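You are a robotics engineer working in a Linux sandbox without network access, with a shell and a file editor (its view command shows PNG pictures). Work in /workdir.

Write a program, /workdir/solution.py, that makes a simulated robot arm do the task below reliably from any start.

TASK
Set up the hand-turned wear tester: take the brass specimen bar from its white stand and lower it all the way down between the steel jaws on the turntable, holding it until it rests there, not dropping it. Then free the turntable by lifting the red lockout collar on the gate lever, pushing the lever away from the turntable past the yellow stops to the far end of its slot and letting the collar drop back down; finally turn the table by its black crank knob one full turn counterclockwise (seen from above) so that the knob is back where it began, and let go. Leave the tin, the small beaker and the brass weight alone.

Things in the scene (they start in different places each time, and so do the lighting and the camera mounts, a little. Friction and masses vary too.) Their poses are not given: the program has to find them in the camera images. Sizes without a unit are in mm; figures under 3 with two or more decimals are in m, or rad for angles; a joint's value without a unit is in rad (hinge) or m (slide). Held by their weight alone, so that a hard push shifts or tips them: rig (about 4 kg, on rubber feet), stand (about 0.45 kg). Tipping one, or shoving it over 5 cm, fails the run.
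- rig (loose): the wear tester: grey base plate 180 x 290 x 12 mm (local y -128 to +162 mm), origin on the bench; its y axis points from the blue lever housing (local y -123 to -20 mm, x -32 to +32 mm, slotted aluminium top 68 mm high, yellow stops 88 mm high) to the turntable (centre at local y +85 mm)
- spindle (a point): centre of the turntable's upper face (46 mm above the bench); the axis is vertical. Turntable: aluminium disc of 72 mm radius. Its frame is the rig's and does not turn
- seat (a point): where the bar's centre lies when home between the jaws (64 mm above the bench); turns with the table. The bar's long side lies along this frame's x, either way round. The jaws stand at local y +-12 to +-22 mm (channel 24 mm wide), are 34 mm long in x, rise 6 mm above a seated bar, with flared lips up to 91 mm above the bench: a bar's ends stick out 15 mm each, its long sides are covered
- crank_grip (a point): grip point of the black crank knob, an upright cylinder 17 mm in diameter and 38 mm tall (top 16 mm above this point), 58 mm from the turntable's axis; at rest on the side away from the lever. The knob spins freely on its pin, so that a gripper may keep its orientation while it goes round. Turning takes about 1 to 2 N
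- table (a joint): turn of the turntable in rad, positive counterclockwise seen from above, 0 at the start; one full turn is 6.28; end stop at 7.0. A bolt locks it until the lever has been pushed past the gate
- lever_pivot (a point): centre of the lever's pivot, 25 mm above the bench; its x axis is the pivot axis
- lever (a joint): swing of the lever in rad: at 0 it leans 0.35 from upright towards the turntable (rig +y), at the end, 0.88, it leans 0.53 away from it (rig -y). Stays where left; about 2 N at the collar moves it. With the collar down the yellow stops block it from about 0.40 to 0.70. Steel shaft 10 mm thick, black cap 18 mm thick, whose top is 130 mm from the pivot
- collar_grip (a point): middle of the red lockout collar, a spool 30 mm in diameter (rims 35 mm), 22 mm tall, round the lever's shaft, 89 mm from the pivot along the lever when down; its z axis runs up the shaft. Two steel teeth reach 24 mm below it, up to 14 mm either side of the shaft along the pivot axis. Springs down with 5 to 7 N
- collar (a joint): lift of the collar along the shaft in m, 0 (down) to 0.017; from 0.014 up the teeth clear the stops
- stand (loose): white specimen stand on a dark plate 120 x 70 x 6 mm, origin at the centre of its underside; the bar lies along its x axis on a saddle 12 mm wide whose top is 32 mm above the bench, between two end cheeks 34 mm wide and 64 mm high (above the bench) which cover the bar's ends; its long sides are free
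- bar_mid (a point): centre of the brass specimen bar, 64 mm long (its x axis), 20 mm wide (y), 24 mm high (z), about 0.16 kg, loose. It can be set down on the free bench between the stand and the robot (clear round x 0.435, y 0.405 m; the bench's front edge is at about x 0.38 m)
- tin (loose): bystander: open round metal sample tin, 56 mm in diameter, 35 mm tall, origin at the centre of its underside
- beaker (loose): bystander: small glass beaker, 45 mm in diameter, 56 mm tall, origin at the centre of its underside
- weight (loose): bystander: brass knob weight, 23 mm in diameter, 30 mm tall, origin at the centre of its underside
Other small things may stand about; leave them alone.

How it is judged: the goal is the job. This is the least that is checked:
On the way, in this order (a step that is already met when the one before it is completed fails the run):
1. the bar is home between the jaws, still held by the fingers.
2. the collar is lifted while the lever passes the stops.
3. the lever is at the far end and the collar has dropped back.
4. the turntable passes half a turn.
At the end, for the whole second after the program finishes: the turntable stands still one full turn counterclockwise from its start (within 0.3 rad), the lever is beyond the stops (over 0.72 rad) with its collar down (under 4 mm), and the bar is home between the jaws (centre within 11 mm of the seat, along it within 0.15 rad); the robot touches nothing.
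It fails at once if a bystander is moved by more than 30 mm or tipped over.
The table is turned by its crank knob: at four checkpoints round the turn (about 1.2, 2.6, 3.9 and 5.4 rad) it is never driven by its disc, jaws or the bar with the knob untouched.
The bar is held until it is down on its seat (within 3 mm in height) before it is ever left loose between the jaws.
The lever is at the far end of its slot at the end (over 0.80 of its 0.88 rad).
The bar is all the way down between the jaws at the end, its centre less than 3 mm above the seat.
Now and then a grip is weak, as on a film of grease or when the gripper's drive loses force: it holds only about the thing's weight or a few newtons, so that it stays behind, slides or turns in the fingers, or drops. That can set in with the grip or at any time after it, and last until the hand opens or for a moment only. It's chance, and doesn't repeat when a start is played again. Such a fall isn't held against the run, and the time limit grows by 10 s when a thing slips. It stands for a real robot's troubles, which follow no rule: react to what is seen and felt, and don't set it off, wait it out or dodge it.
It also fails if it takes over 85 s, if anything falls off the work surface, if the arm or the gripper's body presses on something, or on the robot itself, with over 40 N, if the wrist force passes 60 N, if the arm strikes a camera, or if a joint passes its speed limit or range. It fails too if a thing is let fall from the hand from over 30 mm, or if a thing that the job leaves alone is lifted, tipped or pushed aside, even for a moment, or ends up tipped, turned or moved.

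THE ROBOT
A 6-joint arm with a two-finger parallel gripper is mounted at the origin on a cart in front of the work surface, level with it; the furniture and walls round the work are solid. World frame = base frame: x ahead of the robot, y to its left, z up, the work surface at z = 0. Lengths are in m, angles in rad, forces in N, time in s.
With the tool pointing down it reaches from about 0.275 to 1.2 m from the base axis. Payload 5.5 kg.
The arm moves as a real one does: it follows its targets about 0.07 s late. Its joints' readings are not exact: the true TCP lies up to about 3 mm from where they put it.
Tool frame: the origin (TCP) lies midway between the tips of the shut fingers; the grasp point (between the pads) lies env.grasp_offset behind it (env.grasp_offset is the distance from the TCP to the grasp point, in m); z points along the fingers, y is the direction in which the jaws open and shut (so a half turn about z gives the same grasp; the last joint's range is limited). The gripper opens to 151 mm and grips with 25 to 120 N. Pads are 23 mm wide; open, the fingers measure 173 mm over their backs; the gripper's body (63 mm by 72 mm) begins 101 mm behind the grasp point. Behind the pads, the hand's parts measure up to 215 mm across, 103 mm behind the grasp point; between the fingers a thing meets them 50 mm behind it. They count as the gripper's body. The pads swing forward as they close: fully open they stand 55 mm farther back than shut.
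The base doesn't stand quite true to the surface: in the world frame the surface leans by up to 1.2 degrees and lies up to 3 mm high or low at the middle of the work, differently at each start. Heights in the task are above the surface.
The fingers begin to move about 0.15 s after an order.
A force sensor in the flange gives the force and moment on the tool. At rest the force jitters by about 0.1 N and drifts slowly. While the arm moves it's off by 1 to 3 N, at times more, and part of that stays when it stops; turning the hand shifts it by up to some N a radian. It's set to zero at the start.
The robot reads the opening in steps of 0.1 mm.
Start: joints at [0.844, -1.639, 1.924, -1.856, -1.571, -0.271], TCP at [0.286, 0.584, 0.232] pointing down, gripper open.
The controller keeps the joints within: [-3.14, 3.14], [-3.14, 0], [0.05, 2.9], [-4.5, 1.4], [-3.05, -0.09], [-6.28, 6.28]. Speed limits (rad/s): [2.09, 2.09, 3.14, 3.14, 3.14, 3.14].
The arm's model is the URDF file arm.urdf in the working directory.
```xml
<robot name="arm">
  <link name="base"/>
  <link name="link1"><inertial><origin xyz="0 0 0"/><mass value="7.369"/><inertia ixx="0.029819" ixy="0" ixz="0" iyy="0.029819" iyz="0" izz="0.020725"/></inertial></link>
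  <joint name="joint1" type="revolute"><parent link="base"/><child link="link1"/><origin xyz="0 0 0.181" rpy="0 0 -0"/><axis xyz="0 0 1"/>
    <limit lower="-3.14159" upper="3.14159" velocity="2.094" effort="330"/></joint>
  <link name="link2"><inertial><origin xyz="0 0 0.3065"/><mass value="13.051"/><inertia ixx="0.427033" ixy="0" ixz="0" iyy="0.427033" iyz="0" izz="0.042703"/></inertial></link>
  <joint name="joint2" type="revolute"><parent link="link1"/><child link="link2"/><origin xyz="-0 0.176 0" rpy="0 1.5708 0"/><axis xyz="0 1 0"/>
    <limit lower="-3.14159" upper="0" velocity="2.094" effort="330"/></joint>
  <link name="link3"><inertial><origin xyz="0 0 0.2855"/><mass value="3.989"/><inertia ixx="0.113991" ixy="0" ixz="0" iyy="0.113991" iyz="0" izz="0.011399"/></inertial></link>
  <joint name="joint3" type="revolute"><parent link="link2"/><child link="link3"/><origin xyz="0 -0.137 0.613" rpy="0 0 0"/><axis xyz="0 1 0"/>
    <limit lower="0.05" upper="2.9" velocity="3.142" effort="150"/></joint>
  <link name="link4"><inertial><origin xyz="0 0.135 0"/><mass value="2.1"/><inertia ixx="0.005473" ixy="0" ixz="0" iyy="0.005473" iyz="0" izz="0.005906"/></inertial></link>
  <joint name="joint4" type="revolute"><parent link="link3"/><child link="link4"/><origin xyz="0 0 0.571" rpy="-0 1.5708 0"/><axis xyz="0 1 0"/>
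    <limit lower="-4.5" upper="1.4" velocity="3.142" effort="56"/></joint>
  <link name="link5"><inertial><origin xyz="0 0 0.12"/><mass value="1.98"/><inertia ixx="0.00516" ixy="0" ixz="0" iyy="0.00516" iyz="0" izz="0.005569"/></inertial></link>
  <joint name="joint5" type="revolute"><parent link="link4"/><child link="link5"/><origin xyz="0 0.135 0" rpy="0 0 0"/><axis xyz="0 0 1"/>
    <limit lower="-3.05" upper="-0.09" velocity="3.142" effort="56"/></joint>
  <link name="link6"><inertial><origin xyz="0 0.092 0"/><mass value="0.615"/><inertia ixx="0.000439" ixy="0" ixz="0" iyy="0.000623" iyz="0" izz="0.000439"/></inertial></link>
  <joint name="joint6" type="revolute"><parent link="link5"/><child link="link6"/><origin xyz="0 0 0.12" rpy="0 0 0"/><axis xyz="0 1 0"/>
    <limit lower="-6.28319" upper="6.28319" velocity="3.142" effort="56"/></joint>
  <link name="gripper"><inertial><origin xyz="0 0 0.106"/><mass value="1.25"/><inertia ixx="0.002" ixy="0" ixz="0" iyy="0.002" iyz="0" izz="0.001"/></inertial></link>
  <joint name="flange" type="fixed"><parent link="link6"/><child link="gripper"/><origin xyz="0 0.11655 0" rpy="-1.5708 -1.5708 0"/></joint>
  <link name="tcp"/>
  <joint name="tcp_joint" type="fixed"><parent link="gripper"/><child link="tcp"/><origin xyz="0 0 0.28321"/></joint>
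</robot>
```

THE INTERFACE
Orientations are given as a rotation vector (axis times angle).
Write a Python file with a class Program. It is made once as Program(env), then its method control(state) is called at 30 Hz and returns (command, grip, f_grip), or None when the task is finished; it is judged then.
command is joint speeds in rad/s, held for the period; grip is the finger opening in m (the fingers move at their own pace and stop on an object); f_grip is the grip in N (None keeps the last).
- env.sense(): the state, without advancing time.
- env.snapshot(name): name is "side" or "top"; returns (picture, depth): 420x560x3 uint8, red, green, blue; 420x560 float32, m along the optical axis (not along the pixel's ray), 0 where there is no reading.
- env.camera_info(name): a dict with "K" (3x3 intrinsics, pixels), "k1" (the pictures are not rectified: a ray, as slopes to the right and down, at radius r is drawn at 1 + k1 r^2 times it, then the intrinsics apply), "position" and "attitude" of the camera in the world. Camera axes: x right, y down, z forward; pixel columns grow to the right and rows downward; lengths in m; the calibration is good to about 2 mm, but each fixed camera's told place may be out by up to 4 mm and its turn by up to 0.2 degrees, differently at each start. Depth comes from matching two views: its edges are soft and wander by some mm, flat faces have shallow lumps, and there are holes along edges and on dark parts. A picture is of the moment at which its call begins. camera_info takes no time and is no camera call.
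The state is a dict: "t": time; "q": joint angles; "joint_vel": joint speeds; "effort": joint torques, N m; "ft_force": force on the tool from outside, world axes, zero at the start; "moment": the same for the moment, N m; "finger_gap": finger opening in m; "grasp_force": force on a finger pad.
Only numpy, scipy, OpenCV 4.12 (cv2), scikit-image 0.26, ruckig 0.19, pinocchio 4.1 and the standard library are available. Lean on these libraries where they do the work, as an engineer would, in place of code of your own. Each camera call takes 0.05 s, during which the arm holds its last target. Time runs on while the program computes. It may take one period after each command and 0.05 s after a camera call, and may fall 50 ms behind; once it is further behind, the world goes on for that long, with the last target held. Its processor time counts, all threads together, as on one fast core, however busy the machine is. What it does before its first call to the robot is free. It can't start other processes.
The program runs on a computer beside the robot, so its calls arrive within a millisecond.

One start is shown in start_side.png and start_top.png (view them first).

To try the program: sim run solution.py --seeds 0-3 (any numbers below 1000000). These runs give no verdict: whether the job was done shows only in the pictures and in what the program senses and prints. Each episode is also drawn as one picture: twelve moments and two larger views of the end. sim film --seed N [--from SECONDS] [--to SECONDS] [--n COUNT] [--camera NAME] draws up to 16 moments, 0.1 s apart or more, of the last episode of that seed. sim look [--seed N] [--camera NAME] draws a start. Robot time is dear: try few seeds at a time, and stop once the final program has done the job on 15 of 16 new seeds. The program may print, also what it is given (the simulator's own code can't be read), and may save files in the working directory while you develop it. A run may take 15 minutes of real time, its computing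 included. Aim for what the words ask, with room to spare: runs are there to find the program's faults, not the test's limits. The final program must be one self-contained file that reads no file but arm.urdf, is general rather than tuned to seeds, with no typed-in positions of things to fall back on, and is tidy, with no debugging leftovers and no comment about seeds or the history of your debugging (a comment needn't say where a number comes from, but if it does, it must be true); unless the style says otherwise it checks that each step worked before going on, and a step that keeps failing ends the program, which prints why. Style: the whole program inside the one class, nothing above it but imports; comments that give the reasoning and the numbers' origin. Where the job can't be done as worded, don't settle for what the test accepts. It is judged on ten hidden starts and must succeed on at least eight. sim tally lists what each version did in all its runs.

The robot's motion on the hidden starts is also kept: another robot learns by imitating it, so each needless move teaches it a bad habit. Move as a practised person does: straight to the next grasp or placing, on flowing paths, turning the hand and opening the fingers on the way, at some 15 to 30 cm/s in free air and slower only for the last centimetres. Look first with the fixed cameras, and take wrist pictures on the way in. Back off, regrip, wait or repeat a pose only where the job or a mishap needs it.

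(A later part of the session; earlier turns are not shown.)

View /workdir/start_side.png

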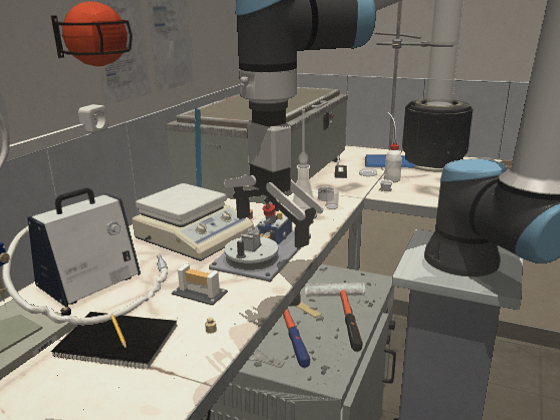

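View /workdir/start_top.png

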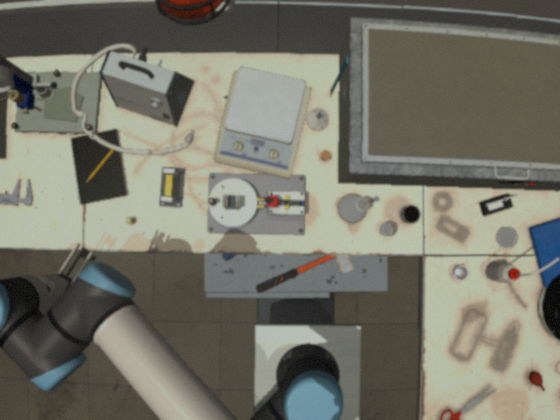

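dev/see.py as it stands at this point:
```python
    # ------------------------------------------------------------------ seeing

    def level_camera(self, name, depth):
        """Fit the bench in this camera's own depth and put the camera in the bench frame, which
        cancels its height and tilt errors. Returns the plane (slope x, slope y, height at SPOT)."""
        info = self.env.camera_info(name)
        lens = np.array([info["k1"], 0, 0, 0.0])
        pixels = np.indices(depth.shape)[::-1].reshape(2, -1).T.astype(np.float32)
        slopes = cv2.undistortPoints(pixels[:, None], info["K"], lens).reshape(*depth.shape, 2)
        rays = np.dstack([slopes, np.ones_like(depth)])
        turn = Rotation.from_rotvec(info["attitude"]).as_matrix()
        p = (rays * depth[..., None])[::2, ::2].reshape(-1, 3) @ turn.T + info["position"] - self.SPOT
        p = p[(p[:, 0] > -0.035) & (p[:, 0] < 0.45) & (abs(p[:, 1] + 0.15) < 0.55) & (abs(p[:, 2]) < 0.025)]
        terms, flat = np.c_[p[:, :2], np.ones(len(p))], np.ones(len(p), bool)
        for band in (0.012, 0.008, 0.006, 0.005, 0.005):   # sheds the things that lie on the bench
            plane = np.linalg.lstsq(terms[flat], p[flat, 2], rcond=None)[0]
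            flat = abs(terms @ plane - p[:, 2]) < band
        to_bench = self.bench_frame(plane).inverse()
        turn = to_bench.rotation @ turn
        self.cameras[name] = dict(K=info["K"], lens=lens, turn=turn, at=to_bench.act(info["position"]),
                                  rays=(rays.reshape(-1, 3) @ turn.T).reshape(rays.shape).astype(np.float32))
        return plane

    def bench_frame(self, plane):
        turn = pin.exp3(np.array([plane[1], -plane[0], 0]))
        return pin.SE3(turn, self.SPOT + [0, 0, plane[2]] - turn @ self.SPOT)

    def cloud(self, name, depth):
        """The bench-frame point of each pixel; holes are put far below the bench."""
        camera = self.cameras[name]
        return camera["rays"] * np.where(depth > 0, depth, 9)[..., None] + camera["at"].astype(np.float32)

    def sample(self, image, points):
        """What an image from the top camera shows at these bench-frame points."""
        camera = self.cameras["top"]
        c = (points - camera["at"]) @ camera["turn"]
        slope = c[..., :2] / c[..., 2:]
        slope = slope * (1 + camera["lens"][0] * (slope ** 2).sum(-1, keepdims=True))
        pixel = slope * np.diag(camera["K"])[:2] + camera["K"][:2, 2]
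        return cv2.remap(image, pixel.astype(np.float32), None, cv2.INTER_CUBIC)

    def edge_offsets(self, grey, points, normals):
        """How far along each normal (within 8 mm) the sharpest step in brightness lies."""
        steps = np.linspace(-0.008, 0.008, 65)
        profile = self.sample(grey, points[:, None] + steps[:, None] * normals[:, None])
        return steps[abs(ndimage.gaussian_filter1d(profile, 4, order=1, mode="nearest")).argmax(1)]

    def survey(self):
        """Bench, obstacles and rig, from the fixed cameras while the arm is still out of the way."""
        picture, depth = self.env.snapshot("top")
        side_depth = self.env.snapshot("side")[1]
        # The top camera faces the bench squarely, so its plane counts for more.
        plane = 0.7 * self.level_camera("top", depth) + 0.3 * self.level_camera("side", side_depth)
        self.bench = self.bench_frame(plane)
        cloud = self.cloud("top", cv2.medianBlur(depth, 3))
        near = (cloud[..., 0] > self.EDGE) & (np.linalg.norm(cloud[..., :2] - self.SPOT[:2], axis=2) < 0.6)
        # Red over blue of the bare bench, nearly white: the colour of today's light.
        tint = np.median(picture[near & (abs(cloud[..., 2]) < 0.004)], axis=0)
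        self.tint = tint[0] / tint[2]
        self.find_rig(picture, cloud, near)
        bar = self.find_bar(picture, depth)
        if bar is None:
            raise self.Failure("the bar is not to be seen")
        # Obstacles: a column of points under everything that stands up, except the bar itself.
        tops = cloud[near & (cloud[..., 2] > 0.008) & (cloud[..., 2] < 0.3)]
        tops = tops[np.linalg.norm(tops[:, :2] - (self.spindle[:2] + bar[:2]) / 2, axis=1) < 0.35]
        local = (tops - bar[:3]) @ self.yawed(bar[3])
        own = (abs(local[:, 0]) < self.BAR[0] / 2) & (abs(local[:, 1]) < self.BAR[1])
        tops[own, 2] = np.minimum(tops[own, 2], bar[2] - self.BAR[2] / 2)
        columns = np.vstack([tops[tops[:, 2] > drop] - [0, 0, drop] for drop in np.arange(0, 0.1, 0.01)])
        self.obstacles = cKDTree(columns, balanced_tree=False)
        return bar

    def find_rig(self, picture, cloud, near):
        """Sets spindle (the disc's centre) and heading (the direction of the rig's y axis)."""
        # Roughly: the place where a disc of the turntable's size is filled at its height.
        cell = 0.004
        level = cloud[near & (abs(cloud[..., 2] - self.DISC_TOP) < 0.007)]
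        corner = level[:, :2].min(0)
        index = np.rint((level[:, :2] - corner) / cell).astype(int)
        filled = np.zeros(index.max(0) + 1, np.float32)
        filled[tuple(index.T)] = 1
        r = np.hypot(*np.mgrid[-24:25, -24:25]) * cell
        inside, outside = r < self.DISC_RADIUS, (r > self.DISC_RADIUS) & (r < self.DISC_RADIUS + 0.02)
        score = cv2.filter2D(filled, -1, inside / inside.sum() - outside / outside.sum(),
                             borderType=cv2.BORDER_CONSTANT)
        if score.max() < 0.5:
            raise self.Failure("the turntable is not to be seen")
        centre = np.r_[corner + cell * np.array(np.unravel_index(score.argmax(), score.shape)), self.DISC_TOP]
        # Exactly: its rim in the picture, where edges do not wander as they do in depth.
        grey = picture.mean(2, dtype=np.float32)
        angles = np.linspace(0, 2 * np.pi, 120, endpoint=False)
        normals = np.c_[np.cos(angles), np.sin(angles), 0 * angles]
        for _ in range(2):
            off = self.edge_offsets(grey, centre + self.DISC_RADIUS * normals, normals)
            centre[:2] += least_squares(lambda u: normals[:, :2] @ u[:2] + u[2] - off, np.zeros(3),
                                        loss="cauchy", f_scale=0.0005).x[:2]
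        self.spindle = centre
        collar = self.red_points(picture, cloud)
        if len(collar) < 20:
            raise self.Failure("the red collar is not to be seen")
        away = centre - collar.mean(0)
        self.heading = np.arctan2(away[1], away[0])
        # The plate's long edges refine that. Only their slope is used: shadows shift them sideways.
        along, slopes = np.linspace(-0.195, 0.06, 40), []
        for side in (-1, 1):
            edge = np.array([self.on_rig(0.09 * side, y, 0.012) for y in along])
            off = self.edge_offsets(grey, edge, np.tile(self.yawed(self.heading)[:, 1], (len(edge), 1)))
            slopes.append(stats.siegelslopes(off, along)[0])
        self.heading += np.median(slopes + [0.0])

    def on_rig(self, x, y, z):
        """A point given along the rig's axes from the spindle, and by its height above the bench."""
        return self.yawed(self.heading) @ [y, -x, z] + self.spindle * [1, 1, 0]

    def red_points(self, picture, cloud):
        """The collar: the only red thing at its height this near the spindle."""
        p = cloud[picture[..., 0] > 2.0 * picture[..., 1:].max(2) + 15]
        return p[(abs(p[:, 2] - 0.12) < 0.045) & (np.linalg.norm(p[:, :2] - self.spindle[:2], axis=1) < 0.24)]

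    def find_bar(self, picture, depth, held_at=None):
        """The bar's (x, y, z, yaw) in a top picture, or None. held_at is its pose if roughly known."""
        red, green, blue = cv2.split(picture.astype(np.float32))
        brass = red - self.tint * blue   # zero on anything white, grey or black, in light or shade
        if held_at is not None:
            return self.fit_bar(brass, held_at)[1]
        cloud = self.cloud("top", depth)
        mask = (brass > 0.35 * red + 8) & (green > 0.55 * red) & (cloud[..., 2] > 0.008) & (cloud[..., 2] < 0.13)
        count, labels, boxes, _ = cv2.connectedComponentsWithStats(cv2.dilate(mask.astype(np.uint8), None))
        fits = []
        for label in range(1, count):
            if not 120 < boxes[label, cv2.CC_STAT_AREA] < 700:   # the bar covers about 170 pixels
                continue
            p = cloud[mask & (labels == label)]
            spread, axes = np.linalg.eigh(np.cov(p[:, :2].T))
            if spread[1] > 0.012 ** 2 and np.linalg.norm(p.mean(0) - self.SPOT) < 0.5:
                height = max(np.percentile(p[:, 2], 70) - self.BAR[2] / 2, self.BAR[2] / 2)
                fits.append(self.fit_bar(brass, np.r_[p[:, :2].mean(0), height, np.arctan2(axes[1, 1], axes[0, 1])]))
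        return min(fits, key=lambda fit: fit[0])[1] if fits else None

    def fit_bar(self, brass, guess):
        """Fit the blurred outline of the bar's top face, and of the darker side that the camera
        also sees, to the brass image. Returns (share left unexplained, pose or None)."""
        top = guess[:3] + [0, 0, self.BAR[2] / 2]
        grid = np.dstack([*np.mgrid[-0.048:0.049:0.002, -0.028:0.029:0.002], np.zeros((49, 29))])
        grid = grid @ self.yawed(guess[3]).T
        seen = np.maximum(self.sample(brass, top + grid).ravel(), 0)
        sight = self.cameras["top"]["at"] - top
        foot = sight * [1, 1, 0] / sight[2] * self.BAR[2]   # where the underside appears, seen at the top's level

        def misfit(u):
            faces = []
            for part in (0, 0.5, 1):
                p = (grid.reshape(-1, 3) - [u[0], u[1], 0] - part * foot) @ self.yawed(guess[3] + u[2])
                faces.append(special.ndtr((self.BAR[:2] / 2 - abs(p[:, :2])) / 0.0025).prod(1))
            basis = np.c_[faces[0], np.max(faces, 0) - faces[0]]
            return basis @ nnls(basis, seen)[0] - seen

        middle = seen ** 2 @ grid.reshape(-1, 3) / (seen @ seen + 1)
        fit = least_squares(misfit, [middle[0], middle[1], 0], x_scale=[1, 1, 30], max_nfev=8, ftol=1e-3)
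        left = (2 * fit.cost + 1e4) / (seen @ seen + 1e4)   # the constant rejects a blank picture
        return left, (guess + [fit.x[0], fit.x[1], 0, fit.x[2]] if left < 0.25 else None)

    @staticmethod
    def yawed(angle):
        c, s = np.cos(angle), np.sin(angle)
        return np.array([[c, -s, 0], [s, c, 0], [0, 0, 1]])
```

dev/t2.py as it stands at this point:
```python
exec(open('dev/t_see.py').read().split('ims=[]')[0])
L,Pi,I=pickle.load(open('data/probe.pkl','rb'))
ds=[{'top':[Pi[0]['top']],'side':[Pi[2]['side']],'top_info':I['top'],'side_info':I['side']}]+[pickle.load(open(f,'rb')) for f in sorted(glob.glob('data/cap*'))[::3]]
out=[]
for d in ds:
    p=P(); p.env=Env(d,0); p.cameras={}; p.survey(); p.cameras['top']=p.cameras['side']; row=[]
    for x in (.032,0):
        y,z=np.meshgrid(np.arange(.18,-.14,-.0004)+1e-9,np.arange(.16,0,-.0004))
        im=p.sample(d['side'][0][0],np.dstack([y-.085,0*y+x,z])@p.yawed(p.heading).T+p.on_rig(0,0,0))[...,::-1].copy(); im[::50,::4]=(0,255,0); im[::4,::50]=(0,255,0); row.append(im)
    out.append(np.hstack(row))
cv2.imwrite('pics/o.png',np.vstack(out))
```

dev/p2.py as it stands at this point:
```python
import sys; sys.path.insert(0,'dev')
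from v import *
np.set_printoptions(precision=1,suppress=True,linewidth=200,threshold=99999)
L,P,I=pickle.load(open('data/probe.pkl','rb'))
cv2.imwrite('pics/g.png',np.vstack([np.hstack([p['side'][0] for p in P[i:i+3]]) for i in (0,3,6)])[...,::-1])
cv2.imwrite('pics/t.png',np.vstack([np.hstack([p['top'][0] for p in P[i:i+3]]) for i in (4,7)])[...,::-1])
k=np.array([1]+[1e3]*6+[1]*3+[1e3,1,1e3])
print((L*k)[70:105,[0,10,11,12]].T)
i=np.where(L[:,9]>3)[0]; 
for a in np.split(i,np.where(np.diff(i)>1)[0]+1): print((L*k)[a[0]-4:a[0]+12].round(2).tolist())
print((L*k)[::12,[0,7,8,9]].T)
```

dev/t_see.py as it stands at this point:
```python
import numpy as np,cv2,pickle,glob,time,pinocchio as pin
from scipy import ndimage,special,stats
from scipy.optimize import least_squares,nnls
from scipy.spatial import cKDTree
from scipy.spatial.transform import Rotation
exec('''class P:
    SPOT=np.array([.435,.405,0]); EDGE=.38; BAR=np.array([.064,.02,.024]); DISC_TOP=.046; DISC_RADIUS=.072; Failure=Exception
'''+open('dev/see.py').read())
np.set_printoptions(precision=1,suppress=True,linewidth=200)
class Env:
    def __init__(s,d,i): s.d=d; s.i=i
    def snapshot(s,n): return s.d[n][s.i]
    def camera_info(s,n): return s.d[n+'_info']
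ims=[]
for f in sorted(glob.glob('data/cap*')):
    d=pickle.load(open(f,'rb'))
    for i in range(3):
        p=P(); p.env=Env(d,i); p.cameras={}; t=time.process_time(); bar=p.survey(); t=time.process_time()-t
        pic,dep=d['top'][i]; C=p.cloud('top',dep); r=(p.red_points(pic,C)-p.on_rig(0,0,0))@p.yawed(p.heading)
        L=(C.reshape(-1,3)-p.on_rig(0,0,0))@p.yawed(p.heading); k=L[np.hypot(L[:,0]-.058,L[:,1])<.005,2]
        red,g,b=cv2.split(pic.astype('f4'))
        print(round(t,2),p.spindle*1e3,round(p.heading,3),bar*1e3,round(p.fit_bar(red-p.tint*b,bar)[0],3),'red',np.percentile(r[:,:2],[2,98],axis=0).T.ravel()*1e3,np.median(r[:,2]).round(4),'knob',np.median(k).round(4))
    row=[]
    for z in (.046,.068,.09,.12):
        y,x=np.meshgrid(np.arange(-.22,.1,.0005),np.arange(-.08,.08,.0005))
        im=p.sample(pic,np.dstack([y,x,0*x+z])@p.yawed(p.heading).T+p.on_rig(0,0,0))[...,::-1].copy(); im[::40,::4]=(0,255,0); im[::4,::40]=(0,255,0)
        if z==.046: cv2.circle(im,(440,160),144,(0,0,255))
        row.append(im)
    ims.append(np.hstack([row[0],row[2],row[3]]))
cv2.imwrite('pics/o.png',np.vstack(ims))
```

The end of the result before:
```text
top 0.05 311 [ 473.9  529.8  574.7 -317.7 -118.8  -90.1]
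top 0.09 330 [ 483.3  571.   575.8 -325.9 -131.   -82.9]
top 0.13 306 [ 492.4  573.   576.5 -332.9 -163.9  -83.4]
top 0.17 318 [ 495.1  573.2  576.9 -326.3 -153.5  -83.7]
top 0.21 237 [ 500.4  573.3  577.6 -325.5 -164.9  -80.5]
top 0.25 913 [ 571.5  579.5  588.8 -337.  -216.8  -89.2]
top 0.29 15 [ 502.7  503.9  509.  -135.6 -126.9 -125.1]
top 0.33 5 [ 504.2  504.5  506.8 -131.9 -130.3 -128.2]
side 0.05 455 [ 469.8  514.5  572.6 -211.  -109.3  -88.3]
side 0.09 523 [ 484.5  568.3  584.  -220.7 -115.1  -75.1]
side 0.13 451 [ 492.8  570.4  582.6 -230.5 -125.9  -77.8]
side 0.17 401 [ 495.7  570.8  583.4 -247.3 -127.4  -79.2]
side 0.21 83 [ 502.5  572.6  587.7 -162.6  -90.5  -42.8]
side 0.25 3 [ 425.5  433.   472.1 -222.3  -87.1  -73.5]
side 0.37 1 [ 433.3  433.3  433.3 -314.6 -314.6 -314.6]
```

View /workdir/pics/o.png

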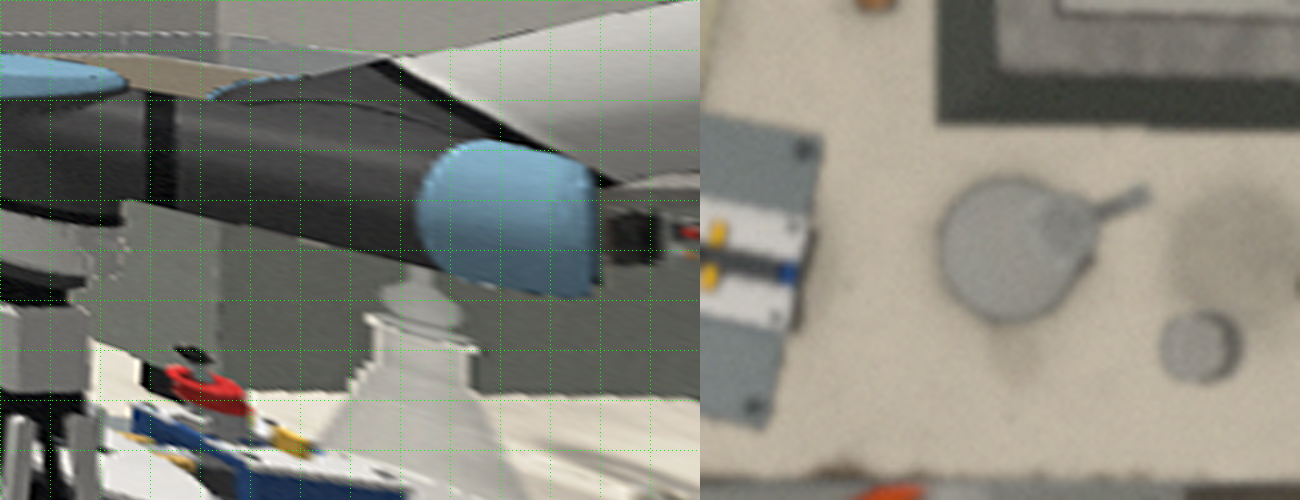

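```bash
cd /workdir; cat > dev/head.py <<'E'
import cv2
import numpy as np
import pinocchio as pin
from scipy import ndimage, special, stats
from scipy.optimize import least_squares, nnls
from scipy.spatial import cKDTree
from scipy.spatial.transform import Rotation


class Program:
    """Loads the bar into the wear tester, throws the gate lever and cranks the table once round.

    The stand covers the bar's ends and the jaws cover its sides, so the bar is taken by its sides,
    set down on the bench and taken again by its ends. A picture of it in that second grip shows
    how far the camera and the arm disagree; the wrist force takes care of what error is left.

    Everything is planned in the bench frame: the world frame, tilted so that the bench is z = 0.
    A hand pose is (x, y, z, yaw, lean): the TCP, the direction of the tool's x axis, and how far the
    hand leans in that direction. The steps are generators that yield once per control period.
    """

    class Mishap(Exception):
        """A step went wrong in a way that another try may mend."""

    class Failure(Exception):
        """The job cannot go on."""

    # Sizes from the task.
    SPOT = np.array([0.435, 0.405, 0.0])     # the bench is free round here
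    EDGE = 0.38                              # its front edge
    BAR = np.array([0.064, 0.020, 0.024])
    DISC_TOP, DISC_RADIUS, SEAT, LIPS = 0.046, 0.072, 0.064, 0.091
    CRANK, KNOB = 0.058, 0.017
    PIVOT_HEIGHT, COLLAR_REACH, COLLAR_TRAVEL, COLLAR = 0.025, 0.089, 0.017, 0.035
    LEVER_LEAN, LEVER_END = 0.35, 0.88
    # Sizes measured in the camera pictures.
    PIVOT = -0.150                           # along the rig's y axis from the spindle
    KNOB_TOP = 0.088

    DT = 1 / 30
    FAST, NEAR, SLOW = 0.25, 0.10, 0.025     # m/s: in free air, beside things, where they may touch
    TOUCH = 0.008                            # m/s: hard contact is 45 N/mm and the arm stops 0.5 mm late
    TURN_RATE = 1.5                          # rad/s of the hand
    LEAN = 0.3                               # in the end grip; lets the top camera see the bar
    TRIES = 4

    def __init__(self, env):
        self.model = pin.buildModelFromUrdf("arm.urdf")
        self.data = self.model.createData()
        self.tcp = self.model.getFrameId("tcp")
        self.env = env
        self.state = env.sense()
        self.q = self.state["q"].copy()      # the joint target that the controller holds
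        self.joint_speeds = np.zeros(6)
        self.opening, self.grip_force = self.state["finger_gap"], 25.0
        self.cameras = {}
        self.shift = np.zeros(3)             # from where the top camera sees a point to where the arm finds it
        # The force sensor has an offset that turns with the hand; it is fitted while the hand is free.
        self.first_turn = self.tool(self.q).rotation
        self.offset_terms, self.offset_sums = 0.3 * np.eye(3), np.zeros(3)
        self.readings, self.zero = [], np.zeros(3)
        self.steps = self.job()

    def control(self, state):
        self.state = state
        try:
            next(self.steps)
        except StopIteration:
            return None
        except self.Failure as failure:
            print(f"Stopped at {state['t']:.1f} s: {failure}.")
            return None
        return self.joint_speeds, self.opening, self.grip_force

    def job(self):
        bar = self.survey()
        tool = self.bench.actInv(self.tool(self.q))
        self.pose = np.r_[tool.translation, np.arctan2(tool.rotation[1, 0], tool.rotation[0, 0]), 0]
        self.home, self.velocity = self.pose.copy(), np.zeros(5)
        yield from self.persist("loading the bar", self.load_bar, bar, self.look_for_bar)
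        yield from self.persist("throwing the lever", self.throw_lever, self.lever, self.look_for_lever)
        yield from self.persist("turning the table", self.turn_table, 0.0, self.look_for_knob)
        print(f"Done in {self.state['t']:.1f} s.")

    def persist(self, name, step, found, look_again):
        """Do a step; after a mishap, see how things now lie and go on from there."""
        for tries_left in reversed(range(self.TRIES)):
            try:
                return (yield from step(found))
            except self.Mishap as mishap:
                print(f"{self.state['t']:.1f} s, {name}: {mishap}.")
                found = yield from look_again()
                if not tries_left:
                    raise self.Failure(f"{name} failed {self.TRIES} times, last because {mishap}")

E
cat > dev/task.py <<'E'
    # ------------------------------------------------------------------ the bar

    def load_bar(self, bar):
        if self.is_home(bar):                # it has slipped into the jaws: take hold and press it down
            grip = self.end_grip(self.on_rig(0, 0, self.SEAT), self.heading, self.LEAN)
            yield from self.reach(grip, 0.084)
            yield from self.close(self.BAR[0], 40, gently=True)
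            yield from self.press_home(grip, grip)
            return
        bar, width = yield from self.bring_to_bench(bar)
        if width > self.BAR[1:].mean():      # a fall has left it on its side, too wide for the jaws
            bar = yield from self.roll_upright(bar)
        yield from self.insert(bar)

    def is_home(self, bar):
        return (np.linalg.norm(bar[:2] - self.spindle[:2]) < 0.011 and abs(bar[2] - self.SEAT) < 0.008
                and abs(np.cos(bar[3] - self.heading)) < 0.15)

    def side_grip(self, centre, yaw):
        """Fingertips 9 mm above the bar's underside, so that it meets the bench before they do."""
        return self.hand(centre, yaw, 0, self.BAR[1], 0.003)

    def end_grip(self, centre, yaw, lean):
        return self.hand(centre, yaw, lean, self.BAR[0], 0.002)

    def bring_to_bench(self, bar):
        """Take the bar by its sides and set it down. Returns its new pose and the width gripped."""
        slides = np.array([0, 0.01, -0.01, 0.02, -0.02])   # off-centre only if something is in the way
        grips = [self.side_grip(bar[:3] + self.yawed(bar[3])[:, 0] * s, bar[3]) for s in slides]
        room = np.array([self.room(grip, 0.044) for grip in grips])
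        best = np.argmax(np.minimum(room, 0.008) - 0.1 * abs(slides))
        grip = self.nearest(grips[best])
        slide = slides[best] * np.cos(grip[3] - bar[3])
        yield from self.reach(grip, 0.044)
        width = yield from self.close(self.BAR[1:].mean(), 25)
        spot = self.free_spot(grip[3] + np.pi / 2, self.LEAN)
        yield from self.set_down(self.side_grip(spot[:3] + self.yawed(spot[3])[:, 0] * slide, spot[3]), width)
        return spot, width

    def free_spot(self, yaw, lean, quarter_turn=True):
        """A pose for the bar near SPOT with room for an end grip, and for turning the hand into it."""
        # Best squared up with the jaws: the camera is then checked in the direction that matters.
        square = self.heading + np.pi * np.round((yaw - self.heading) / np.pi)
        turns = [0] if quarter_turn else np.arange(-6, 6) * np.pi / 6
        best, spot = -np.inf, None
        for dx in (0, -0.01):
            for dy in (0, -0.015, -0.03, -0.045, 0.015):
                for turn in turns:
                    centre = self.SPOT + [dx, dy, self.BAR[2] / 2]
                    grip = self.end_grip(centre, square + turn, lean)
                    sweep = np.linspace(0, np.pi / 2, 5) if quarter_turn else [0]
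                    room = min(self.room(grip - [0, 0, 0, a, 0], 0.09) for a in sweep)
                    score = min(room, 0.025) - 0.1 * np.hypot(2 * dx, dy) - 0.002 * abs(square + turn - yaw)
                    if score > best:
                        best, spot = score, np.r_[centre, square + turn - np.pi / 2]
        return spot

    def set_down(self, place, width):
        """Carry the bar to this hand pose on the bench, feel it touch and let go."""
        up = np.array([0, 0, 1.0, 0, 0])
        over = self.passing_height(self.pose, place, 0.04) + 0.015
        lifted, above = self.pose.copy(), place.copy()
        lifted[2] = above[2] = max(over - self.fingertips(place, width)[2] + place[2] + 0.012, self.pose[2] + 0.02)
        # The last 15 mm are slow because a bar that has slid in the fingers lands early.
        path = self.plan([(lifted, 0.15), (above, self.FAST), (place + 0.018 * up, 0.15),
                          (place + 0.003 * up, 0.02), (place - 0.012 * up, self.TOUCH)])
        landed = yield from self.follow(path, holding=width, until=self.touchdown(place[2] + 0.02))
        yield from self.wait(0.1)
        self.opening = 0.09
        yield from self.fingers_off(width)
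        if not landed:
            raise self.Mishap("the bar was not felt to touch the bench")

    def touchdown(self, below):
        """A test for follow: an upward force, counted from when the TCP comes below this height."""
        def test():
            if self.pose[2] > below or self.velocity[2] > 0:
                self.tare()
            return self.force()[2] > 3.5
        return test

    def roll_upright(self, bar):
        """Give the bar a quarter turn about its length: pick it up leaning one way, put it down the other."""
        grips = [self.end_grip(bar[:3], bar[3] + np.pi / 2, lean) for lean in (np.pi / 4, -np.pi / 4)]
        grip = max(grips, key=lambda g: self.room(g, 0.09)) + [0, 0, 0.002, 0, 0]
        yield from self.follow(self.plan([(grip, 0.04)]))
        yield from self.close(self.BAR[0], 40)
        spot = self.free_spot(grip[3], -grip[4], quarter_turn=False)
        place = self.end_grip(spot[:3], spot[3] + np.pi / 2, -grip[4]) + [0, 0, 0.004, 0, 0]
        yield from self.set_down(place, self.BAR[0])
        return spot

    def insert(self, bar):
        # Opened to 90 mm the fingers clear the bar's corners, so the hand turns where it is.
        grip = self.end_grip(bar[:3], bar[3] + np.pi / 2, self.LEAN * np.sign(np.cos(bar[3])))
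        yield from self.follow(self.plan([(grip, 0.04)]))
        yield from self.close(self.BAR[0], 40)
        # The two grips have centred the bar on the hand, so where it is seen now calibrates the camera.
        seen = self.find_bar(*self.env.snapshot("top"), held_at=bar)
        if seen is None or np.linalg.norm(seen[:2] - bar[:2]) > 0.016:
            raise self.Mishap("the bar is not seen in the middle of the grip")
        self.shift[:2] += bar[:2] - seen[:2]
        self.grip_force = 40
        seat = self.nearest(self.end_grip(self.on_rig(0, 0, self.SEAT), self.heading, 0) * [1, 1, 1, 1, 0])
        seat = self.end_grip(self.on_rig(0, 0, self.SEAT), seat[3], grip[4])
        up = np.array([0, 0, 1.0, 0, 0])
        to_lips = self.LIPS - (self.SEAT - self.BAR[2] / 2)   # rise that puts the underside at the lips
        above = seat + (to_lips + 0.025) * up
        # It climbs on the way, and is at full height before it comes over the knob.
        lifted = self.pose + 0.2 * (above - self.pose)
        lifted[2] = above[2]
        yield from self.press_home(seat, seat + (to_lips + 0.005) * up, [(lifted, self.FAST), (above, self.FAST)])

    def press_home(self, seat, mouth, carry=()):
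        """Lower the bar to its seat, giving way to the lips and jaws, and let go once it rests there."""
        up = np.array([0, 0, 1.0, 0, 0])
        legs = [*carry, (mouth, self.NEAR), (seat + 0.004 * up, self.SLOW)] if carry else []
        path = self.plan(legs + [(seat - 0.007 * up, self.TOUCH)])
        self.tare()

        def landed():
            if self.pose[2] > mouth[2] + 0.002 or self.velocity[2] > 0:
                self.tare()
            force = self.force()
            return force[2] > 4 + 1.5 * np.hypot(*force[:2]) or force[2] > 25   # a lip also pushes sideways

        touched = yield from self.follow(path, holding=self.BAR[0], until=landed, give=self.sideways)
        short = self.pose[2] - seat[2]
        if short > 0.005:
            # Caught on the jaws, or slid in the fingers: it must not be let go here.
            yield from self.set_down(self.end_grip(self.free_spot(seat[3], seat[4])[:3], seat[3], seat[4]), self.BAR[0])
            raise self.Mishap(f"the bar stopped {1000 * short:.0f} mm above its seat")
        yield from self.wait(0.2)
        self.shift[:2] += self.pose[:2] - seat[:2]
        self.opening = 0.084
        yield from self.fingers_off(self.BAR[0])
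        if not touched:
            raise self.Mishap("the bar was not felt to reach its seat")

    def look_for_bar(self):
        self.opening = 0.084 if self.state["finger_gap"] > 0.05 else 0.044
        yield from self.wait(0.4)
        for view in (np.r_[self.pose[:2], max(self.pose[2], 0.15), self.pose[3], 0], self.nearest(self.home)):
            yield from self.follow(self.plan([(view, self.FAST)]))
            bar = self.find_bar(*self.env.snapshot("top"))
            if bar is not None:
                return bar
        raise self.Failure("the bar is lost from sight")

    # ------------------------------------------------------------------ the lever

    def on_collar(self, angle, lift):
        """The hand pose that holds the collar. The hand turns with the lever, so the pads do not rub,
        and ends upright, for there is tall glassware beyond the far end."""
        shaft = self.LEVER_LEAN - angle
        reach = self.COLLAR_REACH + lift
        centre = self.on_rig(0, self.PIVOT + reach * np.sin(shaft), self.PIVOT_HEIGHT + reach * np.cos(shaft))
        return self.nearest(self.hand(centre, self.heading, shaft + 0.43, self.COLLAR, 0.014))

    def lever_axes(self, angle):
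        """Directions up the shaft and onwards along the swing."""
        s, c = np.sin(self.LEVER_LEAN - angle), np.cos(self.LEVER_LEAN - angle)
        return self.yawed(self.heading) @ [s, 0, c], self.yawed(self.heading) @ [-c, 0, s]

    def throw_lever(self, angle):
        grip = self.on_collar(angle, 0)
        # The open fingers pass either side of the jaws and of the lever's cap.
        risen = self.pose + [0, 0, max(0, grip[2] - self.pose[2]), 0, 0]
        self.opening = 0.07 if self.pose[2] > self.LIPS else self.opening
        yield from self.follow(self.plan([(risen, self.NEAR), (grip, 0.15)]), openings={0.5: 0.055})
        yield from self.close(self.COLLAR, 40, gently=True)
        self.shift += self.pose[:3] - grip[:3]
        shaft = self.lever_axes(angle)[0]
        path = self.plan([(self.on_collar(angle, 0.014), 0.03), (self.on_collar(angle, 0.021), self.TOUCH)], 0.25)
        if not (yield from self.follow(path, holding=self.COLLAR, until=lambda: self.force() @ shaft < -10)):
            raise self.Mishap("the collar did not come up")
        lift = (self.pose - self.on_collar(angle, 0))[:3] @ shaft
        lean = self.pose[4]

        def axes():
            return self.lever_axes(angle + abs(self.pose[4] - lean))

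        def pull():
            up, onwards = axes()
            return 0.0005 * (self.force() @ up + 10) * up + self.yielding(np.cross(up, onwards))

        arc = [(self.on_collar(a, lift), 0.065) for a in np.linspace(angle, max(angle, self.LEVER_END - 0.05), 12)]
        path = self.plan(arc + [(self.on_collar(self.LEVER_END + 0.08, lift), 0.012)])
        stopped = yield from self.follow(path, holding=self.COLLAR, give=pull,
                                         until=lambda: self.force() @ axes()[1] < -9)
        reached = angle + abs(self.pose[4] - lean)
        self.opening = 0.055
        yield from self.fingers_off(self.COLLAR)
        if not stopped or reached < self.LEVER_END - 0.08:
            raise self.Mishap(f"the lever was not felt to reach the far end (hand at {reached:.2f} rad)")

    def look_for_lever(self):
        self.opening = 0.055
        yield from self.wait(0.4)
        picture, depth = self.env.snapshot("top")
        return self.lever_angle(self.red_points(picture, self.cloud("top", depth)))

    def lever_angle(self, collar):
        """From the collar's two flanks, which the cap does not hide."""
        p = (collar - self.spindle) @ self.yawed(self.heading)
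        along = p[abs(p[:, 1] - p[:, 1].mean()) > 0.009, 0].mean()
        return np.clip(self.LEVER_LEAN - np.arcsin((along - self.PIVOT) / self.COLLAR_REACH), 0, self.LEVER_END)

    # ------------------------------------------------------------------ the crank

    def on_knob(self, angle):
        centre = self.on_rig(-self.CRANK * np.sin(angle), self.CRANK * np.cos(angle), self.KNOB_TOP - 0.016)
        return self.nearest(self.hand(centre, self.heading, 0, self.KNOB, 0.008))

    def turn_table(self, angle):
        grip = self.on_knob(angle)
        yield from self.reach(grip, 0.04)
        yield from self.close(self.KNOB, 30, gently=True)
        start = self.pose - grip
        path = self.plan([(self.on_knob(a) + start, 0.10) for a in np.linspace(angle, 2 * np.pi, 60)], 0.5)
        if (yield from self.follow(path, holding=self.KNOB, give=self.sideways,
                                   until=lambda: np.linalg.norm(self.force()) > 25)):
            raise self.Mishap("the table does not turn freely")
        self.opening = 0.04
        yield from self.fingers_off(self.KNOB)
        yield from self.follow(self.plan([(self.pose + [0, 0, 0.07, 0, 0], 0.15)]))

    def look_for_knob(self):
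        raise self.Failure("no")
        yield

    # ------------------------------------------------------------------ the hand

    @staticmethod
    def swing(gap):
        """How far the fingertips stand behind the TCP. Links of 79.3 mm give the 55 mm at full opening."""
        return 0.0793 - np.sqrt(0.0793 ** 2 - (gap / 2) ** 2)

    def turn_of(self, pose):
        s, c = np.sin(pose[4]), np.cos(pose[4])
        return self.yawed(pose[3]) @ np.array([[c, 0, -s], [0, -1, 0], [-s, 0, -c]])

    def hand(self, point, yaw, lean, gap, depth):
        """The pose in which the fingertips, at this gap, reach `depth` past a point that the camera saw."""
        pose = np.r_[point + self.shift, yaw, lean]
        pose[:3] += (depth + self.swing(gap)) * self.turn_of(pose)[:, 2]
        return pose

    def fingertips(self, pose, gap):
        return pose[:3] - self.swing(gap) * self.turn_of(pose)[:, 2]

    def nearest(self, pose):
        """The same grasp, turned by half turns to the one nearest the hand's present yaw."""
        halves = np.round((self.pose[3] - pose[3]) / np.pi)
        return np.r_[pose[:3], pose[3] + halves * np.pi, pose[4] * (-1) ** halves]

    def room(self, pose, gap):
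        """Distance from the hand's outline to the nearest obstacle."""
        # (half width, half span, height behind the tips): fingertips, knuckles and body.
        rings = [(0.012, gap / 2 + out, back) for out, back in ((0, 0), (0.011, 0), (0.011, 0.025), (0.032, 0.05))]
        rings += [(0.032, span, back) for span in (0, 0.036) for back in (0.11, 0.16)]
        outline = np.array([(x * i, y * j, -back) for x, y, back in rings for i in (-1, 0, 1) for j in (-1, 1)])
        points = outline @ self.turn_of(pose).T + self.fingertips(pose, gap) - self.shift
        return min(self.obstacles.query(points, distance_upper_bound=0.03)[0].min(), 0.03)

    def passing_height(self, start, end, radius):
        """The top of the highest obstacle within this radius of the line between two poses."""
        p = self.obstacles.data[:, :2] + self.shift[:2] - start[:2]
        line = (end - start)[:2]
        part = np.clip(p @ line / (line @ line + 1e-9), 0, 1)
        return self.obstacles.data[np.linalg.norm(p - part[:, None] * line, axis=1) < radius, 2].max(initial=0)

    def reach(self, grip, opening):
        """Go over to a grip and down onto it, turning the hand and setting the fingers on the way."""
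        grip = self.nearest(grip)
        self.opening = opening
        above = grip.copy()
        above[2] = max(self.passing_height(grip, grip, 0.07), grip[2] + 0.02) + 0.03
        risen = self.pose.copy()
        risen[2] = max(self.pose[2], above[2])
        yield from self.follow(self.plan([(risen, 0.15), (above, self.FAST), (grip, self.NEAR)]))

    def close(self, width, force, gently=False):
        """Grip, and check that the fingers have met something this wide. Returns the gap.
        Gently is for things fixed to the rig: the hand centres itself instead of dragging them."""
        self.grip_force = force
        yield from self.wait(0.1 if gently else 0)
        self.tare()
        gaps = []
        self.opening = min(self.opening, width + 0.008) if gently else 0.0
        while len(gaps) < 8 or np.ptp(gaps[-3:]) > 0.00015 or self.opening > 0:
            self.opening = self.opening - 0.001 if self.opening > width - 0.004 else 0.0
            yield from self.step(self.pose + (np.r_[self.sideways() * self.DT, 0, 0] if gently else 0))
            gaps.append(self.state["finger_gap"])
        if abs(gaps[-1] - width) > 0.0055:
            raise self.Mishap(f"the fingers closed to {1000 * gaps[-1]:.0f} mm")
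        return gaps[-1]

    def fingers_off(self, width):
        for _ in range(30):
            if self.state["finger_gap"] > width + 0.008:
                return
            yield from self.step(self.pose)
        raise self.Failure("the fingers do not open")

    # ------------------------------------------------------------------ moving and feeling

    def plan(self, legs, blend=0.4):
        """Poses, one per period, along straight legs (pose, speed). Smoothing over `blend` seconds
        rounds the corners and the changes of speed, so the hand flows through without stopping."""
        poses, times = [self.pose], [0.0]
        for pose, speed in legs:
            move = pose - poses[-1]
            times.append(times[-1] + max(np.linalg.norm(move[:3]) / speed, abs(move[3]) / self.TURN_RATE,
                                         abs(move[4]) / 0.7, 1e-6))
            poses.append(pose)
        window = np.hanning(round(blend / self.DT) + 2)[1:-1]
        t = np.arange(2 - len(window), np.ceil(times[-1] / self.DT) + len(window)) * self.DT
        return np.column_stack([np.convolve(np.interp(t, times, values), window / window.sum(), "valid")
                                for values in np.transpose(poses)])

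    def follow(self, path, holding=None, until=None, give=None, openings=None):
        """Run along a path. `give` returns a speed by which the hand yields from it. Stops and
        returns True as soon as `until` does; raises Mishap if the thing held or the way is lost."""
        yielded = np.zeros(5)
        self.tare() if until is None else None
        for i, pose in enumerate(path):
            if holding and self.state["finger_gap"] < holding - 0.0065:
                yield from self.brake()
                raise self.Mishap("it slipped out of the fingers")
            if until is not None and until():
                yield from self.halt()
                return True
            if until is None and np.linalg.norm(self.force()) > 12:
                yield from self.halt()
                raise self.Mishap("the hand bumped into something")
            if give is not None:
                yielded[:3] += give() * self.DT
            if openings and i > 15:
                self.opening = openings[0.5]
            yield from self.step(pose + yielded, free=not holding)
        return False

    def halt(self):
        """Stop at a contact: take back the 0.07 s by which the target runs ahead of the arm."""
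        yield from self.step(self.pose - 0.07 * self.velocity)
        yield from self.step(self.pose)

    def brake(self):
        velocity = self.velocity
        for part in np.linspace(1, 0, 7)[1:]:
            yield from self.step(self.pose + part * velocity * self.DT)

    def wait(self, seconds):
        for _ in range(round(seconds / self.DT)):
            yield from self.step(self.pose)

    def step(self, pose, free=False):
        """One control period: aim the joints at this pose, then take the next force reading."""
        goal = self.bench * pin.SE3(self.turn_of(pose), pose[:3])
        q = self.q.copy()
        for _ in range(2):
            tool = self.tool(q)
            error = np.r_[goal.translation - tool.translation, pin.log3(goal.rotation @ tool.rotation.T)]
            jacobian = pin.computeFrameJacobian(self.model, self.data, q, self.tcp, pin.LOCAL_WORLD_ALIGNED)
            q += np.linalg.solve(jacobian, error)
        if np.any(q < self.model.lowerPositionLimit + 0.05) or np.any(q > self.model.upperPositionLimit - 0.05):
            raise self.Failure("the next move is out of the arm's range")
        speeds = (q - self.q) / self.DT
        self.joint_speeds = speeds / max(1, np.max(abs(speeds) / (0.8 * self.model.velocityLimit)))
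        self.q = self.q + self.joint_speeds * self.DT
        self.pose, self.velocity = pose, (pose - self.pose) / self.DT
        yield
        turned = self.tool(self.state["q"]).rotation - self.first_turn
        if free:
            self.offset_terms += turned.T @ turned
            self.offset_sums += turned.T @ self.state["ft_force"]
        offset = np.linalg.solve(self.offset_terms, self.offset_sums)
        self.readings = self.readings[-2:] + [self.state["ft_force"] - turned @ offset]

    def tool(self, q):
        pin.framesForwardKinematics(self.model, self.data, q)
        return self.data.oMf[self.tcp].copy()

    def tare(self):
        self.zero = np.mean(self.readings, axis=0) if self.readings else self.zero

    def force(self):
        return self.readings[-1] - self.zero if self.readings else np.zeros(3)

    def yielding(self, axis):
        """The speed at which to give way to the force along an axis, ignoring the sensor's 2 N of drift."""
        force = self.force() @ axis
        return 0.0003 * (force - np.clip(force, -2, 2)) * np.asarray(axis)

    def sideways(self):
        return self.yielding([1, 0, 0]) + self.yielding([0, 1, 0])

E
sed -i 's/^        self.heading += np.median(slopes + \[0.0\])/&\n        self.lever = self.lever_angle(collar)/' dev/see.py
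cat > dev/log.py <<'E'


import pickle, time
class Program(Program):
    def __init__(s, env):
        s.log=[]; s.snaps=[]; s.tag='data/run_%d.pkl'%time.time_ns(); outer=s
        class E:
            grasp_offset=env.grasp_offset
            sense=staticmethod(env.sense); camera_info=staticmethod(env.camera_info)
            def snapshot(_,n):
                r=env.snapshot(n); outer.snaps.append((outer.state['t'],n,r)); return r
        super().__init__(E())
    def where(s):
        g=s.steps; n=[]
        while g is not None and hasattr(g,'gi_code'):
            n.append(g.gi_code.co_name); g=g.gi_yieldfrom
        return '/'.join(n[2:-1])
    def inject(s,st,r): return r
    def control(s,st):
        try: r=super().control(st)
        except Exception:
            import traceback; traceback.print_exc(); print(traceback.format_exc()); r=None
        if r is not None:
            s.log.append(dict(t=st['t'],w=s.where(),pose=s.pose.copy(),act=s.bench.actInv(s.tool(st['q'])).translation.copy(),F=s.force(),raw=st['ft_force'],gap=st['finger_gap'],gf=st['grasp_force'],op=s.opening,shift=s.shift.copy(),q=st['q']))
            r=s.inject(st,r)
        else:
            print(s.tag,'shift',(s.shift*1e3).round(1),'lever',round(s.lever,3),'spindle',s.spindle.round(3),round(s.heading,2))
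            s.env.snapshot('top'); s.env.snapshot('side')
            pickle.dump(dict(log=s.log,snaps=s.snaps,cams={n:s.env.camera_info(n) for n in('top','side')},heading=s.heading,spindle=s.spindle),open(s.tag,'wb'))
        return r
E
cat > dev/show.py <<'E'
import sys,pickle,numpy as np,glob
f=sys.argv[1]; f=glob.glob('data/run_*%s*'%f)[0] if not f.startswith('-') else sorted(glob.glob('data/run_*'))[int(f)]
D=pickle.load(open(f,'rb')); L=D['log']
def line(l): print('%5.2f %-34s p %6.1f %6.1f %6.1f y%5.2f l%5.2f F %5.1f %5.1f %5.1f gap %5.1f gf %4.1f'%(l['t'],l['w'][-34:],*l['pose'][:3]*1e3,*l['pose'][3:],*l['F'],l['gap']*1e3,l['gf']))
if len(sys.argv)>2:
    for l in [l for l in L if float(sys.argv[2])<=l['t']<=float(sys.argv[3])][::int(sys.argv[4]) if len(sys.argv)>4 else 1]: line(l)
else:
    pk=0
    for a,b in zip(L,L[1:]+[None]):
        pk=max(pk,np.linalg.norm(a['F']))
        if b is None or a['w']!=b['w']: print('pk%3.0f '%pk,end=''); line(a); pk=0
E
cat > dev/mk.sh <<'E'
cd /workdir; cat dev/head.py dev/task.py dev/see.py > solution.py; cat solution.py dev/log.py > dev/logged.py
E
sh dev/mk.sh; sim run dev/logged.py --seeds 0; python3 dev/show.py -1
```

```text
seed 0: stopped at 14.36 s: the force at the wrist passed 60 N (14.36 s, 0.17 s of it while the program computed)
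  peaks (forces smoothed over 0.04 s; joint_speed as a share of its limit): {'wrist_N': 62.38, 'joint_speed': 0.47}
  printed:
    8.1 s, loading the bar: the bar is not seen in the middle of the grip.
seed 0 drawn, picture: /workdir/pics/film_6_0.png
1 run
Traceback (most recent call last):
  File "/workdir/dev/show.py", line 2, in <module>
    f=sys.argv[1]; f=glob.glob('data/run_*%s*'%f)[0] if not f.startswith('-') else sorted(glob.glob('data/run_*'))[int(f)]
                                                                                   ~~~~~~~~~~~~~~~~~~~~~~~~~~~~~~~^^^^^^^^
IndexError: list index out of range
```

View /workdir/pics/film_6_0.png

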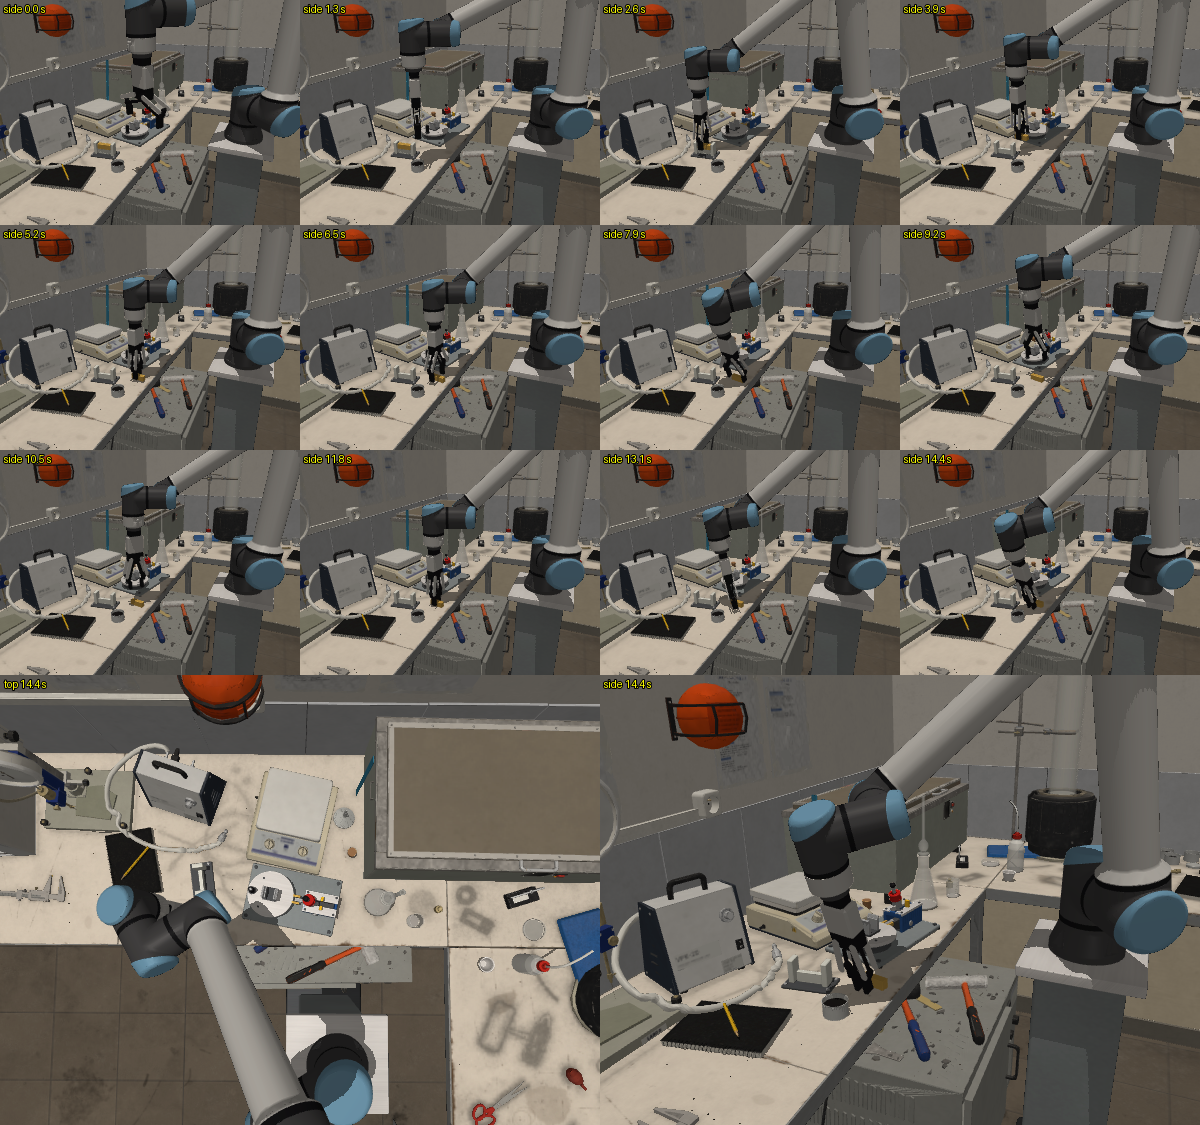

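```bash
cd /workdir; cat > dev/t4.py <<'E'
exec(open('dev/t_see.py').read().split('ims=[]')[0])
L,Pi,I=pickle.load(open('data/probe.pkl','rb'))
d={'top':[Pi[0]['top']],'side':[Pi[5]['side']],'top_info':I['top'],'side_info':I['side']}
p=P(); p.env=Env(d,0); p.cameras={}; p.survey(); out=[]
for k in Pi[5:]:
    T=p.bench.inverse().homogeneous@k['T']; pic,dep=k['top']; C=p.cloud('top',dep)
    c=T[:3,3]-T[:3,2]*.46
    x,y=np.mgrid[.07:-.07:-.0005,.07:-.07:-.0005]
    G=np.dstack([x,y,0*x])+c
    im=p.sample(pic,G); h=p.sample(C[...,2].astype('f4'),G)-c[2]
    m=(im[...,2]>1.25*im[...,0].astype(float)+10)&(np.hypot(x,y)<.062)
    mid=G[m].mean(0); r=np.linalg.norm(G-mid,axis=2)
    print(c*1e3,(mid-c)*1e3,'R',np.sqrt(m.sum()/np.pi)*.5,'h',[round(1e3*float(np.median(h[(r>a)&(r<a+.01)])),1) for a in (0,.01,.02,.03,.04)],im[140,140])
    im=im[...,::-1].copy(); im[140]=255; im[:,140]=255
    out.append(np.vstack([im,cv2.applyColorMap(np.clip((h+.03)/.04*255,0,255).astype('u1'),cv2.COLORMAP_TURBO)]))
cv2.imwrite('pics/o.png',np.hstack(out))
E
python3 dev/t4.py; sim film --seed 0 --from 10.6 --to 14.3 --n 16
```

View /workdir/pics/o.png

```text
picture: /workdir/pics/part_0_0.png
Traceback (most recent call last):
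  File "/workdir/dev/t4.py", line 4, in <module>
    p=P(); p.env=Env(d,0); p.cameras={}; p.survey(); out=[]
                                         ~~~~~~~~^^
  File "<string>", line 62, in survey
  File "<string>", line 113, in find_rig
AttributeError: 'P' object has no attribute 'lever_angle'
```

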